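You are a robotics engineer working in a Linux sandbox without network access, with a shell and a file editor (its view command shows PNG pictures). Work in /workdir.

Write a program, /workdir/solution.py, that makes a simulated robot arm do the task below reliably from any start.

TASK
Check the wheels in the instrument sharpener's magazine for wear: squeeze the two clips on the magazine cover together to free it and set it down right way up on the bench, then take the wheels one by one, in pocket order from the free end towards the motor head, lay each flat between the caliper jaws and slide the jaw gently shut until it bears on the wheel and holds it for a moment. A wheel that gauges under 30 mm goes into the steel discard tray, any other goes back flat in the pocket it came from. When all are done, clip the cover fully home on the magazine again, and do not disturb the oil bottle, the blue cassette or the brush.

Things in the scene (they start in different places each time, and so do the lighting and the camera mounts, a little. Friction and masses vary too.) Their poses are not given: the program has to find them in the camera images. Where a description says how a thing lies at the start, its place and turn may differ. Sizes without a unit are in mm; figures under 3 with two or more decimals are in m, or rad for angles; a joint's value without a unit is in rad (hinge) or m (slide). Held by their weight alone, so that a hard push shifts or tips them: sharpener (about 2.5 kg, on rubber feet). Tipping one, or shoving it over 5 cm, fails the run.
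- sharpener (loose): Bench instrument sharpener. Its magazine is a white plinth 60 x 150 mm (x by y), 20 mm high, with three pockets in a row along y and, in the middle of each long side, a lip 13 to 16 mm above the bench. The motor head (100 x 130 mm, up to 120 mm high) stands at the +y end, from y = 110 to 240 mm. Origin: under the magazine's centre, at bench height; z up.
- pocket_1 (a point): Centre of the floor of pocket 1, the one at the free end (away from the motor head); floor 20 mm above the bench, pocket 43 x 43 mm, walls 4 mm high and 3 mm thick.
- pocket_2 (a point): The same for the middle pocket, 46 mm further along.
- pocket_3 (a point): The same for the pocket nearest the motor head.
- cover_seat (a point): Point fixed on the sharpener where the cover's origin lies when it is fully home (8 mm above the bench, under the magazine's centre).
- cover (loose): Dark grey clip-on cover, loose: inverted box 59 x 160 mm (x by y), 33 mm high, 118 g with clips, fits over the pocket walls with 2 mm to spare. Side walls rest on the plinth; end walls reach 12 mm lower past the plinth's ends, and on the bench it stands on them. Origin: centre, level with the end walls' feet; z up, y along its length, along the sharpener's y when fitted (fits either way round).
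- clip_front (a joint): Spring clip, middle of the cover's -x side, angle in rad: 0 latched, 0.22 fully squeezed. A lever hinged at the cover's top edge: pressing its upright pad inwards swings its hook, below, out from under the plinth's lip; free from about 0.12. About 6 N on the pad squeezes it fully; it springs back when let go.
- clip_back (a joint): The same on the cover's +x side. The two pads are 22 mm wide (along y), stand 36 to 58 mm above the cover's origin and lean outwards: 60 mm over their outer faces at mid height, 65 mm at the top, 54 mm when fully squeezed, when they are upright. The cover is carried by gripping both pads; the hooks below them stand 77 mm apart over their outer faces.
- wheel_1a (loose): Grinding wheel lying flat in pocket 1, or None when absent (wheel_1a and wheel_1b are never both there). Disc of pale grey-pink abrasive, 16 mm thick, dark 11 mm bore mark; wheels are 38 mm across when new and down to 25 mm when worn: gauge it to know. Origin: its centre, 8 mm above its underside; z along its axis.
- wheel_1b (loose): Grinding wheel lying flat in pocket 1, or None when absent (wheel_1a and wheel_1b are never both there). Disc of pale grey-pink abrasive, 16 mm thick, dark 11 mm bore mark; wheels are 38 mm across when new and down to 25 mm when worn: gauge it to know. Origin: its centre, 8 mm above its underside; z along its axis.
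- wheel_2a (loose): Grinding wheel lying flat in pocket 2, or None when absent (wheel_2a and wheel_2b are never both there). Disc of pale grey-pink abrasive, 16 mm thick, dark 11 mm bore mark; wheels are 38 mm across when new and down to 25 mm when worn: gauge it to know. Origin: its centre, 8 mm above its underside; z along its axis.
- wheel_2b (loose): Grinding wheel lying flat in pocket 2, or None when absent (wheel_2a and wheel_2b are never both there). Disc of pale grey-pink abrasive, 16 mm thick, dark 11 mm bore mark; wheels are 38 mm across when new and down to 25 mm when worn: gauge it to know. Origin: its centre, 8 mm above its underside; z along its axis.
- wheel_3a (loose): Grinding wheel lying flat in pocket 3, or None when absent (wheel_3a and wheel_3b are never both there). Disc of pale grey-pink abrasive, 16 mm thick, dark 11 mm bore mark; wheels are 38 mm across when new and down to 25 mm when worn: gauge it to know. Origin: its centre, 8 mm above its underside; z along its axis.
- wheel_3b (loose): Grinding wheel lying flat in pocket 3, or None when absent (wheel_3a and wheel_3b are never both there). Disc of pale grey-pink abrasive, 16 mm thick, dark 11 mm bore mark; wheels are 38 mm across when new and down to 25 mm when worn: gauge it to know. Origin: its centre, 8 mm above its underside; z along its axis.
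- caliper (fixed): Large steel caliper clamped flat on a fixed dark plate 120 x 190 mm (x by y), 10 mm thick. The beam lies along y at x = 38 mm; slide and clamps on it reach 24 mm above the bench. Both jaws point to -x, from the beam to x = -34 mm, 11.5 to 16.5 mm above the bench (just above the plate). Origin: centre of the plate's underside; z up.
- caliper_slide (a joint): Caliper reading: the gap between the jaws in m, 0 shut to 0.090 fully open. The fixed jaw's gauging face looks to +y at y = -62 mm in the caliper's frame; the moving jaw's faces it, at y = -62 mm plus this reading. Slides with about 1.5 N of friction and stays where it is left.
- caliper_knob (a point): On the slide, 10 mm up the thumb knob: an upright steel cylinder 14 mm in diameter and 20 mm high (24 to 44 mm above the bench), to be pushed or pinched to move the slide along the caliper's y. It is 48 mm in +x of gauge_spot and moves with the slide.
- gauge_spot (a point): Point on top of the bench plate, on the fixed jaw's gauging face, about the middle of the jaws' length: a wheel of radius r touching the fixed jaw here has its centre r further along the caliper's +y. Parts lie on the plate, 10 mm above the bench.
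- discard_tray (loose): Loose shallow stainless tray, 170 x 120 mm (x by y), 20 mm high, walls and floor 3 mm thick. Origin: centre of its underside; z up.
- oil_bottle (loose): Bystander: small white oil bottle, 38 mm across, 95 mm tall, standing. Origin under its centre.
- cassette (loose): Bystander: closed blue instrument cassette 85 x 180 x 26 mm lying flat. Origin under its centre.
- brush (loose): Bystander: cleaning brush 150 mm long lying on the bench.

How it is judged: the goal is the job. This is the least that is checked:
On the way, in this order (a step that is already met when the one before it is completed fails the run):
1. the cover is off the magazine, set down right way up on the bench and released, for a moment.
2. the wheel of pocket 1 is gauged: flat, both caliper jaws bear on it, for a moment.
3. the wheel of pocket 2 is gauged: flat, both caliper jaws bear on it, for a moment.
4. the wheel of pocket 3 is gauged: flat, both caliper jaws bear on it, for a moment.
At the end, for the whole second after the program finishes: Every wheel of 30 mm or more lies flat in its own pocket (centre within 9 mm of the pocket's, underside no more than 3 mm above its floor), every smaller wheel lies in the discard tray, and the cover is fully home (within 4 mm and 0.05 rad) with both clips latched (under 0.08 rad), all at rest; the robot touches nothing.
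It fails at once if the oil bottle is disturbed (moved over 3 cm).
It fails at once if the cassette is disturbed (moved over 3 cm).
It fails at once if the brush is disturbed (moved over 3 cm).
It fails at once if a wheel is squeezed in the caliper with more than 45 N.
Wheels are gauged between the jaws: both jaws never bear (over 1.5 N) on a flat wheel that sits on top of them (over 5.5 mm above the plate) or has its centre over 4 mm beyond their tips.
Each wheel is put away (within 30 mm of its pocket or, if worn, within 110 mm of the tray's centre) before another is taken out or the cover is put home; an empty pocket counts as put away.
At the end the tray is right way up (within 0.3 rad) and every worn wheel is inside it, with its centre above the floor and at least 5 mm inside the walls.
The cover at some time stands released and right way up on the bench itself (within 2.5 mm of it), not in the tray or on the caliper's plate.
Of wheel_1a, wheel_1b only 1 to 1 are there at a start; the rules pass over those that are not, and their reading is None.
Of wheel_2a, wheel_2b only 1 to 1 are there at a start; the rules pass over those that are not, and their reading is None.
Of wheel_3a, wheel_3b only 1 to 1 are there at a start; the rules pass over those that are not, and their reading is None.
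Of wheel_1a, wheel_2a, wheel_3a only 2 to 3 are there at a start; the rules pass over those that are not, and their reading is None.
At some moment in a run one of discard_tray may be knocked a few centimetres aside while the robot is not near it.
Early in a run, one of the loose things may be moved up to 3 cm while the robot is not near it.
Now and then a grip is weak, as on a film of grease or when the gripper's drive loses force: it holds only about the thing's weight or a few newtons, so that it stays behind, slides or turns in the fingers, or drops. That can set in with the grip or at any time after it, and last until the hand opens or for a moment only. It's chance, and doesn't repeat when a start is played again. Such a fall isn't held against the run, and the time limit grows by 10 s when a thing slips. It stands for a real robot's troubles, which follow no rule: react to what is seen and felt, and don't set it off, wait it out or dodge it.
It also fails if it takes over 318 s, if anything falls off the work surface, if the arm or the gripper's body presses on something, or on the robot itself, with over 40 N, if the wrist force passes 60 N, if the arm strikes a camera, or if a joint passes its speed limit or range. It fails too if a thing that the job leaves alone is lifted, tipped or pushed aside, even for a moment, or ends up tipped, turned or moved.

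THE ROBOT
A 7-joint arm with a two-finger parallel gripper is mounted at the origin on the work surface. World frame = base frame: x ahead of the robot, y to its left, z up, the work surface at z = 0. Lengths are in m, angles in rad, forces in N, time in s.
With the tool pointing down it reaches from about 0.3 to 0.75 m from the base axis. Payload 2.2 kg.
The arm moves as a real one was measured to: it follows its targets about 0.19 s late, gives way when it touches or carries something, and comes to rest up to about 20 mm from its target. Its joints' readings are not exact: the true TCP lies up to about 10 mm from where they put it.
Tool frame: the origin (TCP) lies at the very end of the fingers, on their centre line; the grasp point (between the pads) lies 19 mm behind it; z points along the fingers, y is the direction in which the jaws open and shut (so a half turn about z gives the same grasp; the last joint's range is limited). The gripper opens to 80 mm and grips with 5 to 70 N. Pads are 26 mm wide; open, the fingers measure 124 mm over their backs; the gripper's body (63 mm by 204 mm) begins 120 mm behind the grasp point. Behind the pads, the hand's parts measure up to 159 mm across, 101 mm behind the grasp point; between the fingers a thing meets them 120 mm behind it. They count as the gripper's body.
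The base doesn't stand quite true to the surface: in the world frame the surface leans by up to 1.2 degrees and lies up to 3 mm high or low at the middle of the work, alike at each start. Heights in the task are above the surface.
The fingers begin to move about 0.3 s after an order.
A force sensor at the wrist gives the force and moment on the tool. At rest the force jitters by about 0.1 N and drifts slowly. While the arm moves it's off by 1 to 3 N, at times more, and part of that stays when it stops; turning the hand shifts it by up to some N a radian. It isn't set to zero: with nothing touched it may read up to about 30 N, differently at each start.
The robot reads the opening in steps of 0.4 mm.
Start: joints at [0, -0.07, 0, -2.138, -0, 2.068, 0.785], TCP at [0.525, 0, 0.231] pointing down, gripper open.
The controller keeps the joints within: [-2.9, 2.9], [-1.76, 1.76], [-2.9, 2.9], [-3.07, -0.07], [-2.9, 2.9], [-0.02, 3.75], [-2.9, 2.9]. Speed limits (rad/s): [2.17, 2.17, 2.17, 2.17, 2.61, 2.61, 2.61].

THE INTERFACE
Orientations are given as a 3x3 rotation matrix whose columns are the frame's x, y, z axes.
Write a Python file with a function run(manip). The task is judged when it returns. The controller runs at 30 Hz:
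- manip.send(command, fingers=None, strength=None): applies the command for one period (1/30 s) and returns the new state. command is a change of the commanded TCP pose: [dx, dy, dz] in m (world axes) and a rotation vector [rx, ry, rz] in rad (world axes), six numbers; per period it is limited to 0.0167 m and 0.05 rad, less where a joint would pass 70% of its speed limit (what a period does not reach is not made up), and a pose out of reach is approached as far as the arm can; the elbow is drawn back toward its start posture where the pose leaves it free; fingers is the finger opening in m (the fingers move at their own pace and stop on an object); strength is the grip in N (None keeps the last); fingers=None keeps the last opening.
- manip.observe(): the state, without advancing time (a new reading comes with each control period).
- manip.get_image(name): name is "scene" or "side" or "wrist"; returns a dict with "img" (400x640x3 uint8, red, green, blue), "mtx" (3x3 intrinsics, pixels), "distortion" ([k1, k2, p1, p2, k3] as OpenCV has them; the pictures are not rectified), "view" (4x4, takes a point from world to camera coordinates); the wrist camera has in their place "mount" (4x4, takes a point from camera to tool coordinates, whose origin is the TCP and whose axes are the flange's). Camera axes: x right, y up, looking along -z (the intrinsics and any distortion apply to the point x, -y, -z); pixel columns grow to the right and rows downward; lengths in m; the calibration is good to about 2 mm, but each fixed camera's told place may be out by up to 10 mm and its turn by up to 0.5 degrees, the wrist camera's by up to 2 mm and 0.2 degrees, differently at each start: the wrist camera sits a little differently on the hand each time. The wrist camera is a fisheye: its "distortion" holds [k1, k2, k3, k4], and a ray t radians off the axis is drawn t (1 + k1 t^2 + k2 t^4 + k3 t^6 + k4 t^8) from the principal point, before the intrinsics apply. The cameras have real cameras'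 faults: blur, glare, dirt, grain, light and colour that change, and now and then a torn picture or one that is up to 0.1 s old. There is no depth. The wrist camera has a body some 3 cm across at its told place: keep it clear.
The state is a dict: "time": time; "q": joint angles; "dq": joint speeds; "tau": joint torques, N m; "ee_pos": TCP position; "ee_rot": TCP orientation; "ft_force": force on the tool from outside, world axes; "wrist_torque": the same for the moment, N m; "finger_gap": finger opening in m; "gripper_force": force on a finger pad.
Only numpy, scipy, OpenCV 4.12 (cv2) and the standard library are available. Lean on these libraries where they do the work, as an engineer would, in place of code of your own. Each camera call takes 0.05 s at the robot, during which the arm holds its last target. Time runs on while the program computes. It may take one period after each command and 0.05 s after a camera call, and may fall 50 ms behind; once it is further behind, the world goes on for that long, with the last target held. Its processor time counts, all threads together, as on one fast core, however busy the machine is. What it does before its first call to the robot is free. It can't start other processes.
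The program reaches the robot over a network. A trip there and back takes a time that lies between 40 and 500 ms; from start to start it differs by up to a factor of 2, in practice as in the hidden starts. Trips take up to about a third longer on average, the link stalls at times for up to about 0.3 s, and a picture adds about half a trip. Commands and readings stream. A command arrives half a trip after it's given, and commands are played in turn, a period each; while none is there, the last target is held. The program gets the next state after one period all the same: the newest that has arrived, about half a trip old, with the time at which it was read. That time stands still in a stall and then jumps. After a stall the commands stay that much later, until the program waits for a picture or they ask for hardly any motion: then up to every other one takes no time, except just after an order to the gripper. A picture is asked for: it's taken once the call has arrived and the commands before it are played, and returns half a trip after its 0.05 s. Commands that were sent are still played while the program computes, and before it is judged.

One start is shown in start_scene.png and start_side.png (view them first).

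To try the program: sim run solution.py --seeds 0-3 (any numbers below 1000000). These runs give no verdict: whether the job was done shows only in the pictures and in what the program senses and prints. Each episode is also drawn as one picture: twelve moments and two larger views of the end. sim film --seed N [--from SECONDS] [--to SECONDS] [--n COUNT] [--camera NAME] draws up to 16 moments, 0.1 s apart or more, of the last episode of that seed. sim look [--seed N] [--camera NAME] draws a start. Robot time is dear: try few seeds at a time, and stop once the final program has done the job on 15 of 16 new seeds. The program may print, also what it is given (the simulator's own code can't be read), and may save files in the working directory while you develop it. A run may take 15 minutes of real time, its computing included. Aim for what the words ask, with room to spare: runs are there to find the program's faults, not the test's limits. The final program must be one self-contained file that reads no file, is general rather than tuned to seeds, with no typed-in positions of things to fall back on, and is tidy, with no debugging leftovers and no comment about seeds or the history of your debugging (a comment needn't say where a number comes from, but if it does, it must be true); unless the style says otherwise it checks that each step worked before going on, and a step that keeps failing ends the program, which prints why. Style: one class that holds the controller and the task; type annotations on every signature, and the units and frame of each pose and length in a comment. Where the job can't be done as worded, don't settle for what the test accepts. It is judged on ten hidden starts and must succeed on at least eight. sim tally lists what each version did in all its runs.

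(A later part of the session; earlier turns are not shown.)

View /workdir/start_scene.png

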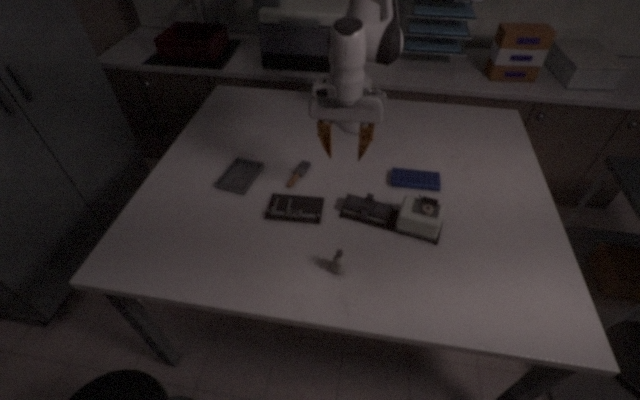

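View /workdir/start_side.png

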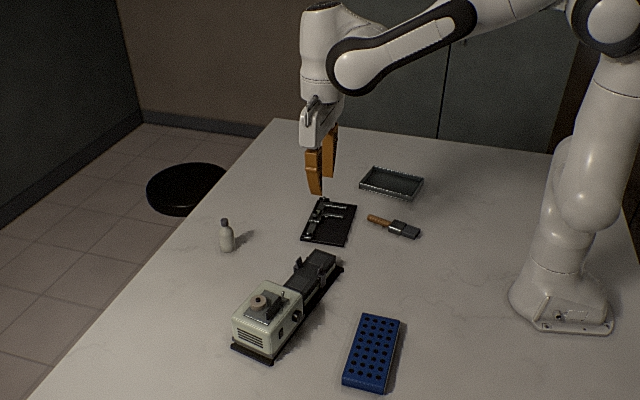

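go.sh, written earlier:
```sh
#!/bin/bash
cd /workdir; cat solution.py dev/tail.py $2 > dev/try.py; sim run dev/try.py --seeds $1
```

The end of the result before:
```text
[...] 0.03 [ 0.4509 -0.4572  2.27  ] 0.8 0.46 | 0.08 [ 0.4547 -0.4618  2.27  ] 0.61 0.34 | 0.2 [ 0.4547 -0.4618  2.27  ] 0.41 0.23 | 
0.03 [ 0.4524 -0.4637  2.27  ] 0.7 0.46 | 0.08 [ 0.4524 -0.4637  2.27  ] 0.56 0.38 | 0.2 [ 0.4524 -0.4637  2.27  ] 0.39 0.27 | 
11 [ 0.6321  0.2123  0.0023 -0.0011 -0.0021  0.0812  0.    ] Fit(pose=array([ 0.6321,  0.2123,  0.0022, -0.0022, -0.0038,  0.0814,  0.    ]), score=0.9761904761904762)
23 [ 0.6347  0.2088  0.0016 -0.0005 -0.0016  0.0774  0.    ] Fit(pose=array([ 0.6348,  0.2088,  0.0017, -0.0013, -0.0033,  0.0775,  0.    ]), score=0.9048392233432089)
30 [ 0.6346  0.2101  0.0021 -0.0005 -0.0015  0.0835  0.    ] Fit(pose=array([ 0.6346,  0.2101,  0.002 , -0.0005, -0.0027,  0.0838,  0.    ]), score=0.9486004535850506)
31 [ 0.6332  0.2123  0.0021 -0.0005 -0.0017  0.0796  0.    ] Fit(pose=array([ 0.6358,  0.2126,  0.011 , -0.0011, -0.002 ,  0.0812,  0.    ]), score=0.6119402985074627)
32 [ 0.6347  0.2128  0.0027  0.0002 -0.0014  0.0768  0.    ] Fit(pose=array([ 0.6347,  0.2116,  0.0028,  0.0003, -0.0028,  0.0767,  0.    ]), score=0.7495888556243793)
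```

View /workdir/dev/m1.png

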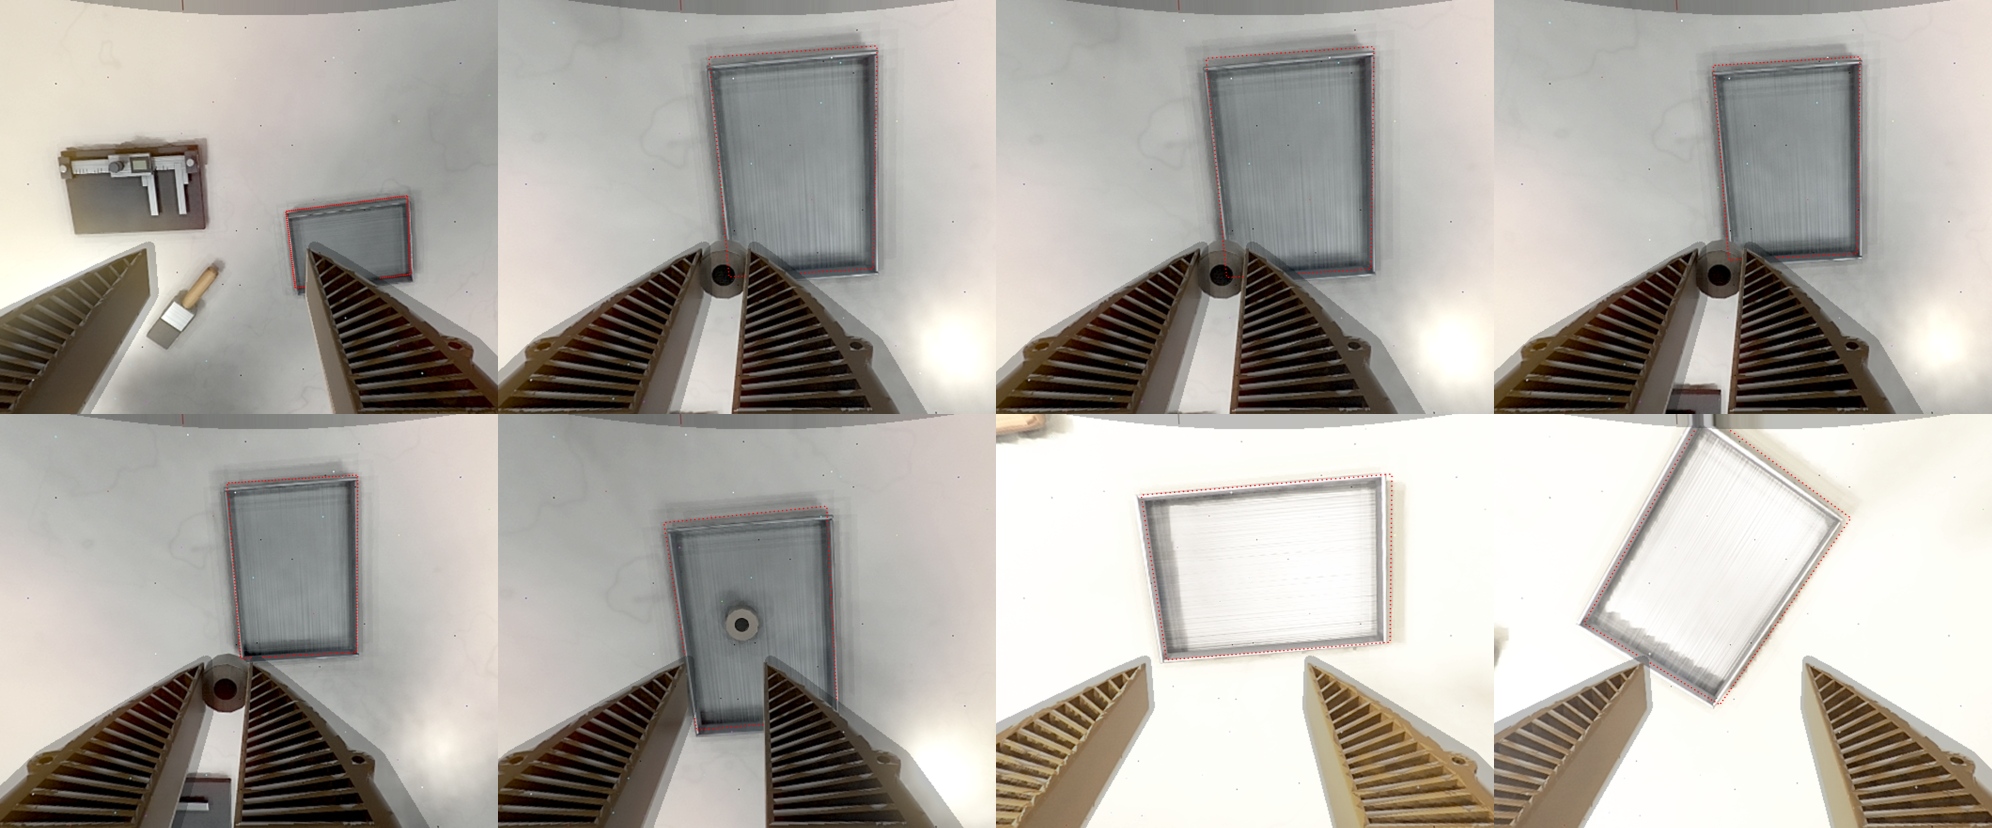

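```bash
cd /workdir; sed -n 1,420p solution.py
```

```bash
cd /workdir; sed -n 420,760p solution.py
```

```bash
cd /workdir; sed -n 760,1200p solution.py
```

```bash
cd /workdir; ls . dev dev/logs; cat dev/tail.py dev/go.sh dev/t4.py dev/show.py dev/dv.py dev/ed.py; sim tally
```

```text
"""Gauge the wheels of an instrument sharpener with a bench caliper.

Things are found by fitting the edges of their drawings to wrist camera pictures. Each is looked
at again from close by before it is touched, which cancels the error of the joint readings, and
once more afterwards to check the step.

Units are m, rad, N and s, except in the drawings and where a name ends in _MM or _mm.
A *pose* is [x, y, z, lean about x, lean about y, yaw] in the world frame. The hand's pose is that
of the TCP, with all angles zero when it points down as at the start. A thing's pose has a seventh
entry, its *size*: the caliper's reading, a wheel's radius or how far a clip is pressed in.
"""
from collections import deque
from typing import Any, Callable, NamedTuple, Sequence

import cv2
import numpy as np
from scipy.spatial.transform import Rotation

Array = np.ndarray
MM = 1e-3
PERIOD = 1 / 30
UP = np.array([0.0, 0.0, 1.0])
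FLIP = np.diag([1.0, -1.0, -1.0, 1.0])  # half turn about x

# A rectified wrist picture: RGB, brightness, 1 where nothing on the hand hides the scene, the
# least relative slope of `tone` per pixel that counts as an edge, camera-to-world (OpenCV axes).
View = NamedTuple("View", [("colour", Array), ("tone", Array), ("clear", Array),
                           ("noise", float), ("camera", Array)])
# Samples of a thing's level edges, in its own frame (m): place, direction (the inside is to the
# left), motion per unit of size, contrast (+1 brighter inside, -1 darker, 0 either) and height of
# the wall below. `solids` are its boxes [x0, x1, y0, y1, z0, z1, y motion per unit of size].
Shape = NamedTuple("Shape", [("point", Array), ("along", Array), ("shift", Array),
                             ("sign", Array), ("wall", Array), ("solids", Array)])
# A thing's pose, and how well (0 to 1) its edges match the picture there.
Fit = NamedTuple("Fit", [("pose", Array), ("score", float)])
# Where a wheel lies: the name of the thing under it and its centre in that thing's frame (mm).
Place = NamedTuple("Place", [("thing", str), ("spot_mm", Sequence[float])])


# -------------------------------------------------------------------------------------------------
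# Drawings: mm, in each thing's own frame


def line(corners: Sequence[Sequence[float]], z: float, sign: int, wall: float = 0.0,
         shift: Sequence[float] = (0, 0)) -> Array:
    """Edge samples along a level polyline (mm) that has the thing's inside to its left."""
    rows = []
    for start, end in zip(np.array(corners[:-1], float), np.array(corners[1:], float)):
        length = np.linalg.norm(end - start)
        count = max(1, round(length / 3))
        for share in (np.arange(count) + 0.5) / count:
            rows.append([*(start + share * (end - start)) * MM, z * MM, *(end - start) / length, 0,
                         *shift, 0, sign, wall * MM])
    return np.array(rows, float)


def frame(x0: float, x1: float, y0: float, y1: float, z: float, sign: int, wall: float = 0.0,
          shift: Sequence[float] = (0, 0)) -> Array:
    """Edge samples round a level rectangle (mm)."""
    return line([(x0, y0), (x1, y0), (x1, y1), (x0, y1), (x0, y0)], z, sign, wall, shift)


def ring(radius: float, z: float, sign: int, wall: float = 0.0, grows: bool = False) -> Array:
    """Edge samples round a level circle (mm) about the z axis; the size may add to its radius."""
    angles = np.linspace(0, 2 * np.pi, 28, endpoint=False) + 0.1
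    return np.array([[radius * MM * c, radius * MM * s, z * MM, -s, c, 0,
                      grows * c, grows * s, 0, sign, wall * MM]
                     for c, s in zip(np.cos(angles), np.sin(angles))])


def drawing(edges: Sequence[Array], solids: Sequence[Sequence[float]] = ()) -> Shape:
    """A shape from edge samples and boxes (mm, with a last entry of 1 for one on the slide)."""
    rows = np.vstack(edges)
    boxes = np.array(solids, float).reshape(-1, 7) * ([MM] * 6 + [1])
    return Shape(rows[:, 0:3], rows[:, 3:6], rows[:, 6:9], rows[:, 9], rows[:, 10], boxes)


def cover_edges(lift: float) -> list[Array]:
    """The cover's top and its two lighter panels, with its origin raised by `lift` (mm)."""
    top = lift + 33
    return [line([(29.5, 20), (29.5, 80), (-29.5, 80), (-29.5, 20)], top, 0, 21),
            line([(-29.5, -20), (-29.5, -80), (29.5, -80), (29.5, -20)], top, 0, 21),
            frame(-17.7, 17.7, 26.3, 65.6, top + 2, 1),
            frame(-17.7, 17.7, -65.6, -26.3, top + 2, 1)]


def cover_solids(lift: float) -> list[list[float]]:
    """The cover's box and its two clips, with its origin raised by `lift` (mm)."""
    return [[-29.5, 29.5, -80, 80, lift, lift + 33, 0], [25, 43, -15, 15, lift, lift + 58, 0],
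            [-43, -25, -15, 15, lift, lift + 58, 0]]


BASE_EDGES = [line([(-50, 105), (-50, -68)], 4.6, -1, 3), line([(50, -68), (50, 105)], 4.6, -1, 3),
              line([(-47, -85), (47, -85)], 4.6, -1, 3)]
HEAD_EDGE = line([(-40, 109.6), (40, 109.6)], 32, 1)  # where the white head meets its dark skirt
BASE_SOLIDS = [[-50, 50, -85, 245, 0, 4.6, 0], [-52, 52, 110, 242, 0, 120, 0]]
PLINTH_EDGES = [line([(30, 16), (30, 75), (-30, 75), (-30, 16)], 20, 1, 15),
                line([(-30, -16), (-30, -75)], 20, 1, 15), line([(30, -75), (30, -16)], 20, 1, 15)]
PLINTH_SOLIDS = [[-31, 31, -76.5, 76.5, 0, 20, 0], [-24.5, 24.5, -70.5, 70.5, 20, 24, 0]]
SLIDE_EDGES = [line([(22, -45), (8, -45), (8, -52), (-34, -52), (-34, -62), (22, -62)],
                    16.5, 1, 5, (0, 1)),
               line([(53, -62), (53, -7)], 24, 1, 12, (0, 1)),
               line([(23, -7), (23, -44)], 24, 1, 12, (0, 1)),
               frame(27, 49, -61, -35, 24.5, -1, 0, (0, 1)),
               frame(32, 44, -57, -39, 25.5, 1, 0, (0, 1))]
PLATE_EDGES = [frame(-60, 60, -95, 95, 10, -1, 10),
               line([(28, -62), (-34, -62), (-34, -72), (8, -72), (8, -79), (22, -79)], 16.5, 1, 5),
               line([(47, -77), (47, 77)], 16.5, 1, 5), line([(29, 77), (29, -60)], 16.5, 1, 5)]
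CALIPER_SOLIDS = [[-60, 60, -95, 95, 0, 10, 0], [29, 47, -79, 79, 10, 16.5, 0],
                  [-34, 29, -72, -62, 10, 16.5, 0], [-34, 29, -62, -52, 10, 16.5, 1],
                  [23, 53, -62, -7, 10, 24, 1], [31, 45, -29, -15, 24, 44, 1],
                  [23, 53, -95, -79, 10, 24, 0], [23, 53, 79, 95, 10, 24, 0]]

COVER = drawing(cover_edges(0), cover_solids(0))
CLIP = drawing([frame(29.5, 32.5, -11, 11, 58, 1, 0, (-1, 0))])  # top of the pad on the +x side
CLOSED_SHARPENER = drawing(BASE_EDGES + cover_edges(8), BASE_SOLIDS + cover_solids(8))
OPEN_SHARPENER = drawing(BASE_EDGES + PLINTH_EDGES, BASE_SOLIDS + PLINTH_SOLIDS)
SHARPENER_BASE = drawing(BASE_EDGES + [HEAD_EDGE])  # what shows past a cover held over it
CALIPER = drawing(PLATE_EDGES + SLIDE_EDGES, CALIPER_SOLIDS)
PLATE = drawing(PLATE_EDGES, CALIPER_SOLIDS)
SLIDE = drawing(SLIDE_EDGES)
TRAY = drawing([frame(-83.5, 83.5, -58.5, 58.5, 20, -1)],
               [[82, 85, -60, 60, 0, 20, 0], [-85, -82, -60, 60, 0, 20, 0],
                [-85, 85, 57, 60, 0, 20, 0], [-85, 85, -60, -57, 0, 20, 0]])
BORE = drawing([ring(5.5, 8, -1)])
WHEEL = drawing([ring(5.5, 8, -1), ring(0, 8, 0, 16, True)], [[-17, 17, -17, 17, -8, 8, 0]])
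SHAPES = {"sharpener": OPEN_SHARPENER, "caliper": PLATE, "tray": TRAY, "cover": COVER}

# A finger's thickness against the distance from its tip, and half its width (mm, tool frame).
FINGER_PROFILE_MM = [(1.5, 0), (6.5, 10), (11.5, 20), (16, 30), (20, 40), (26, 60), (39, 82),
                     (42, 125)]
FINGER_HALF_WIDTH_MM = 13


# -------------------------------------------------------------------------------------------------
# Geometry


def matrix(pose: Array) -> Array:
    """The 4x4 transform, own frame to world, of a pose."""
    result = np.eye(4)
    turn = cv2.Rodrigues(pose[5] * UP)[0]
    result[:3, :3] = cv2.Rodrigues(np.array([pose[3], pose[4], 0.0]))[0] @ turn
    result[:3, 3] = pose[:3]
    return result


def pose_of(transform: Array, near_yaw: float) -> Array:
    """The pose of a 4x4 transform, with the yaw that lies nearest `near_yaw`."""
    normal = transform[:3, 2]
    lean = np.array([-normal[1], normal[0], 0.0]) / np.sinc(np.arccos(min(normal[2], 1)) / np.pi)
    turn = cv2.Rodrigues(-lean)[0] @ transform[:3, :3]
    yaw = near_yaw + wrap(np.arctan2(turn[1, 0], turn[0, 0]) - near_yaw)
    return np.array([*transform[:3, 3], lean[0], lean[1], yaw])


def level_pose(position: Array, yaw: float = 0.0, size: float = 0.0) -> Array:
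    """The pose of a thing that lies level at a position (m, world)."""
    return np.array([*position[:3], 0.0, 0.0, yaw, size])


def wrap(angle: float, period: float = 2 * np.pi) -> float:
    """The angle brought within half a period of zero."""
    return (angle + period / 2) % period - period / 2


def heading(yaw: float) -> Array:
    """The level unit vector (world axes) at a yaw."""
    return np.array([np.cos(yaw), np.sin(yaw), 0.0])


def apply(transform: Array, points: Array) -> Array:
    """Points (m, last axis xyz) carried by a 4x4 transform."""
    return points @ transform[:3, :3].T + transform[:3, 3]


def to_world(pose: Array, point_mm: Sequence[float]) -> Array:
    """World position (m) of a point given in mm in a thing's frame."""
    return apply(matrix(pose), np.array(point_mm, float) * MM)


def to_local_mm(pose: Array, point: Array) -> Array:
    """Position in mm in a thing's frame of a world point (m)."""
    return apply(np.linalg.inv(matrix(pose)), point[..., :3]) / MM


def limits_of(box: Array, size: float) -> Array:
    """The low and the high corner (m, own frame) of one of a shape's solids."""
    return box[:6].reshape(3, 2).T + [0, box[6] * size, 0]


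def height_under(things: Sequence[tuple[Shape, Array]], points: Array) -> Array:
    """Height (m, world) of the highest solid of the posed shapes at each point's x and y."""
    heights = np.full(len(points), -np.inf)
    for shape, pose in things:
        local = to_local_mm(pose, points) * MM
        for low, high in (limits_of(box, pose[6]) for box in shape.solids):
            over = np.all((local[:, :2] > low[:2]) & (local[:, :2] < high[:2]), axis=1)
            heights[over] = np.maximum(heights[over], pose[2] + high[2])
    return heights


def triangulate(sightings: Sequence[tuple[Array, Array]]) -> Array:
    """The point (m, world) nearest to lines of sight, each given by two of its points."""
    rays = [(seen - eye) / np.linalg.norm(seen - eye) for eye, seen in sightings]
    across = [np.eye(3) - np.outer(ray, ray) for ray in rays]
    return np.linalg.solve(sum(across), sum(a @ eye for a, (eye, _) in zip(across, sightings)))


# -------------------------------------------------------------------------------------------------
# Vision

PINHOLE = np.array([[419.0, 0.0, 449.5], [0.0, 419.0, 279.5], [0.0, 0.0, 1.0]])  # px, rectified
PICTURE_SIZE = (900, 560)  # px, holds the whole fisheye picture
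GOOD_FIT = 0.55
# How far the seven entries of a pose may be out (m and rad, one standard deviation).
LEVEL = (0.01, 0.01, 0.004, 0.002, 0.002, 0.03, 0)
LEANING = (0.01, 0.01, 0.004, 0.02, 0.02, 0.03, 0)
ASKEW = (0.01, 0.01, 0.015, 0.2, 0.2, 0.1, 0)
SIDEWAYS = (0.003, 0.003, 0, 0, 0, 0, 0)


def project(camera: Array, points: Array) -> Array:
    """Pixels in the rectified picture of points (m) in the frame that `camera` is given in."""
    rays = (points - camera[:3, 3]) @ camera[:3, :3] @ PINHOLE.T
    return rays[..., :2] / np.maximum(rays[..., 2:], 0.01)


def hide(clear: Array, camera: Array, corners: Array) -> None:
    """Blank a convex body, given by its corners (m, the frame of `camera`), in a view's mask."""
    hull = cv2.convexHull(project(camera, corners).round().astype(np.int32))
    cv2.fillConvexPoly(clear, hull, 0)
    cv2.polylines(clear, [hull], True, 0, 7)


def hide_thing(view: View, shape: Shape, pose: Array) -> None:
    """Blank a thing's solids in a view's mask."""
    for low, high in (limits_of(box, pose[6]) for box in shape.solids):
        corners = np.array(np.meshgrid(*zip(low, high))).reshape(3, 8).T
        hide(view.clear, view.camera, apply(matrix(pose), corners))


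def make_view(picture: dict[str, Any], maps: tuple[Array, Array], tool: Array, mount: Array,
              gap: float) -> View:
    """Rectify a wrist picture and mask the fingers, which are `gap` (m) apart.

    `tool` is tool-to-world and `mount` is camera-to-tool (OpenCV axes).
    """
    colour = cv2.remap(picture["img"], *maps, cv2.INTER_CUBIC, borderMode=cv2.BORDER_REPLICATE)
    inside = np.pad(np.ones(np.array(picture["img"].shape[:2]) - 6, np.uint8), 3)
    clear = cv2.remap(inside, *maps, cv2.INTER_NEAREST)
    for side in (-1, 1):
        hide(clear, mount, MM * np.array([
            [x, side * (gap / MM / 2 + y), -back] for thickness, back in FINGER_PROFILE_MM
            for x in (-FINGER_HALF_WIDTH_MM, FINGER_HALF_WIDTH_MM) for y in (0, thickness)]))
    grey = cv2.cvtColor(colour, cv2.COLOR_RGB2GRAY).astype(np.float32)
    tone = cv2.GaussianBlur(grey, (0, 0), 0.7) + 20
    grain = np.median(np.abs(np.diff(np.log(tone[100:300:4, 150:750]))))
    return View(colour, tone, clear, max(0.008, 3.5 * float(grain)), tool @ mount)


def flatten(view: View, image: Array, pose: Array, z: float, half: Array, step: float) -> Array:
    """Resample an image onto the plane at height z (m) in a pose's frame.

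    The result has `step` m per pixel and reaches `half` pixels each way; x runs along its rows.
    """
    grid = np.array([[step, 0, -half[0] * step], [0, step, -half[1] * step], [0, 0, z], [0, 0, 1]])
    homography = PINHOLE @ (np.linalg.inv(view.camera) @ matrix(pose))[:3] @ grid
    return cv2.warpPerspective(image, homography, tuple(int(n) for n in 2 * half + 1),
                               flags=cv2.INTER_LINEAR | cv2.WARP_INVERSE_MAP)


def search(view: View, shape: Shape, guess: Array, span: Sequence[float], turns: Sequence[float],
           step: float, avoid: Sequence[tuple[Array, float]] = (), faint: float = 0.03) -> Fit:
    """Try a shape on a grid of poses and return the one whose edges match best.

    The grid reaches `span` (m, along the guess's x and y) from the guess in steps of `step` (m),
    at each of `turns` (rad). `avoid` lists circles (centre and radius, m, world) to leave out.
    An edge with a relative slope of `faint` per step counts half.
    """
    some = slice(None, None, 1 + len(shape.point) // 110)
    points = (shape.point + guess[6] * shape.shift)[some]
    half = np.round(np.array(span) / step).astype(int)
    margin = int(np.linalg.norm(points[:, :2], axis=1).max() / step) + 3
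    pixels_per_step = step * PINHOLE[0, 0] / (view.camera[2, 3] - guess[2])
    tone = cv2.GaussianBlur(np.log(view.tone), (0, 0), 0.5 * pixels_per_step)
    slopes = {}
    for z in np.unique(points[:, 2]):
        flat = flatten(view, tone, guess, z, half + margin, step)
        clear = cv2.erode(flatten(view, view.clear, guess, z, half + margin, step), None)
        slope = np.array([cv2.Sobel(flat, -1, 1, 0), cv2.Sobel(flat, -1, 0, 1)]) / 8
        slopes[z] = slope * (clear / (np.hypot(*slope) + faint))
    width, height = 2 * half + 1
    xs, ys = np.meshgrid(*(np.arange(-n, n + 1) * step for n in half))
    places = apply(matrix(guess), np.dstack([xs, ys, np.zeros_like(xs)]))
    barred = np.zeros((height, width), np.float32)
    for centre, radius in avoid:
        barred[np.linalg.norm(places[..., :2] - centre[:2], axis=2) < radius] = -np.inf
    best = Fit(guess, 0.0)
    for turn in turns:
        spin = cv2.Rodrigues(turn * UP)[0].T
        cells = np.round(points @ spin / step).astype(int) + margin
        total = barred.copy()
        for (x, y, _), (tx, ty, _), z, sign in zip(cells, (shape.along[some] @ spin).tolist(),
                                                   points[:, 2], shape.sign[some].tolist()):
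            dx, dy = slopes[z][:, y:y + height, x:x + width]
            inward = tx * dy - ty * dx
            total += sign * inward if sign else np.abs(inward)
        cell = np.unravel_index(np.argmax(total), total.shape)
        score = float(total[cell]) / len(points)
        if score > best.score:
            best = Fit(np.array([*places[cell], *guess[3:5], guess[5] + turn, guess[6]]), score)
    return best


def visible(view: View, shape: Shape, pose: Array) -> Array:
    """Which of a shape's samples are in the picture and not hidden by the hand or the thing."""
    points = shape.point + pose[6] * shape.shift
    pixels = project(view.camera, apply(matrix(pose), points)).astype(np.float32)
    shown = cv2.remap(view.clear, pixels[None], None, cv2.INTER_NEAREST)[0] > 0
    start = points + 1.2 * MM * UP
    ray = to_local_mm(pose, view.camera[:3, 3]) * MM - start + 1e-9
    for box in shape.solids:
        crossings = (limits_of(box, pose[6])[:, None] - start) / ray
        shown &= np.maximum(crossings.min(0).max(1), 0) > crossings.max(0).min(1)
    return shown


def find_edges(view: View, pixels: Array, along: Array, sign: Array,
               reach: float) -> tuple[Array, Array]:
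    """Offset (px, to the inside) of the best edge within reach of each pixel, and if there is one."""
    offsets = np.arange(-reach - 1, reach + 1.25, 0.5)
    across = pixels[:, None] + offsets[:, None] * (along[:, ::-1] * [1, -1])[:, None]
    profile = sum(cv2.remap(view.tone, (across + side * along[:, None]).astype(np.float32), None,
                            cv2.INTER_LINEAR) for side in (-1.5, 0, 1.5)) / 3
    slope = (profile[:, 2:] - profile[:, :-2]) / (profile.mean(1, keepdims=True) + 1)
    slope = np.where(sign[:, None] == 0, np.abs(slope), sign[:, None] * slope)
    peaks = (slope[:, 1:-1] >= slope[:, :-2]) & (slope[:, 1:-1] > slope[:, 2:])
    nearness = np.exp(-0.7 * (offsets[2:-2] / reach) ** 2)
    merit = np.sqrt(np.maximum(slope[:, 1:-1], 0)) * nearness * peaks
    column, row = merit.argmax(1), np.arange(len(slope))
    before, peak, after = (slope[row, column + k] for k in range(3))
    between = 0.25 * (before - after) / np.minimum(before - 2 * peak + after, -1e-6)
    found = peaks[row, column] & (peak > view.noise)
    return np.where(found, offsets[column + 2] + between, 0), found


def refine(view: View, shape: Shape, start: Array, slack: Sequence[float],
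           reach: float = 6.0) -> Fit:
    """Move a shape onto the picture's edges, which lie within `reach` px of it at the start.

    `slack` is how far each entry of the pose may be out. The score is the share of the edges
    along x, or of those along y if that is less, that were found where the shape ends up.
    """
    pose, stiffness = start.copy(), 1 / np.maximum(slack, 1e-7) ** 2
    for window in (reach, 0.7 * reach, 3.0, 2.5, 2.5):
        shown = visible(view, shape, pose)
        if shown.sum() < 8:
            return Fit(start, 0.0)
        point, along, shift, sign, wall = (part[shown] for part in shape[:5])

        def pixels_at(trial: Array, offset: Array | float = 0.0) -> Array:
            return project(view.camera, apply(matrix(trial), point + trial[6] * shift + offset))

        pixels = pixels_at(pose)
        tangent = pixels_at(pose, along * MM) - pixels
        tangent /= np.linalg.norm(tangent, axis=1, keepdims=True)
        inward = tangent[:, ::-1] * [1, -1]
        # Where a wall faces the camera, the edge seen may be its top or its foot.
        wall_px = ((pixels - pixels_at(pose, -np.outer(wall, UP))) * inward).sum(1)
        trust = 1 / (1 + (np.maximum(wall_px, 0) / 1.2) ** 2)
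        offset, found = find_edges(view, pixels, tangent, sign, window)
        slopes = np.array([((pixels_at(pose + 1e-5 * axis) - pixels) * inward).sum(1) / 1e-5
                           for axis in np.eye(7)])
        change = np.zeros(7)
        for _ in range(6):
            miss = offset - change @ slopes
            weighted = slopes * found * trust / (1 + (3 * miss / window) ** 2) ** 2
            change = np.linalg.solve(weighted @ slopes.T + np.diag(stiffness),
                                     weighted @ offset + stiffness * (start - pose))
        pose += change
    hit = found & (np.abs(offset - change @ slopes) < 1.0)
    lengthwise = np.abs(along[:, 1]) > np.abs(along[:, 0])
    return Fit(pose, min(float((trust * hit)[group].sum() / (trust[group].sum() + 1))
                         for group in (lengthwise, ~lengthwise)))


def match(view: View, shape: Shape, guess: Array, span: float,
          slack: Sequence[float] = LEVEL) -> Fit:
    """Fit a shape that lies within `span` (m) of a guess, turned by up to 5 rad per m of span."""
    step = max(2 * MM, span / 25)
    turns = np.arange(-5 * span, 5.01 * span, 20 * step)
    start = search(view, shape, guess, (span, span), turns - turns.mean(), step).pose
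    return refine(view, shape, start, slack)


def match_bore(view: View, guess: Array, span: float) -> Fit:
    """Fit a wheel, by its bore mark, at the height of a guess and within `span` (m) of it."""
    coarse = search(view, BORE, guess, (span, span), [0], 0.8 * MM)
    fit = refine(view, BORE, coarse.pose, SIDEWAYS, 3)
    return Fit(fit.pose, fit.score if coarse.score > 0.45 else 0.0)


def spot_wheel(view: View, guess: Array, others: Sequence[Array]) -> Array | None:
    """The pose of a wheel anywhere in a view that is none of the `others`, if there is one."""
    eye = view.camera[:3, 3]
    avoid = [(eye + (other[:3] - eye) * (guess[2] - eye[2]) / (other[2] - eye[2]), 0.010)
             for other in others]
    light = np.median(view.colour[view.clear > 0][::50], axis=0) + 1
    for _ in range(5):
        coarse = search(view, WHEEL, guess, (0.14, 0.2), [0], 1.5 * MM, avoid)
        fit = match_bore(view, coarse.pose, 0.003)
        face = project(view.camera, apply(matrix(fit.pose), ring(9, 8, 0)[:, :3]))
        red, _, blue = (cv2.remap(view.colour, face[None].astype(np.float32), None,
                                  cv2.INTER_LINEAR)[0] / light).T
        even_and_pale = np.percentile(red, 15) > max(0.35, 0.7 * np.percentile(red, 85))
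        if fit.score > GOOD_FIT and even_and_pale and np.median(red - 0.95 * blue) > 0:
            return fit.pose
        avoid.append((coarse.pose, 0.012))
    return None
```

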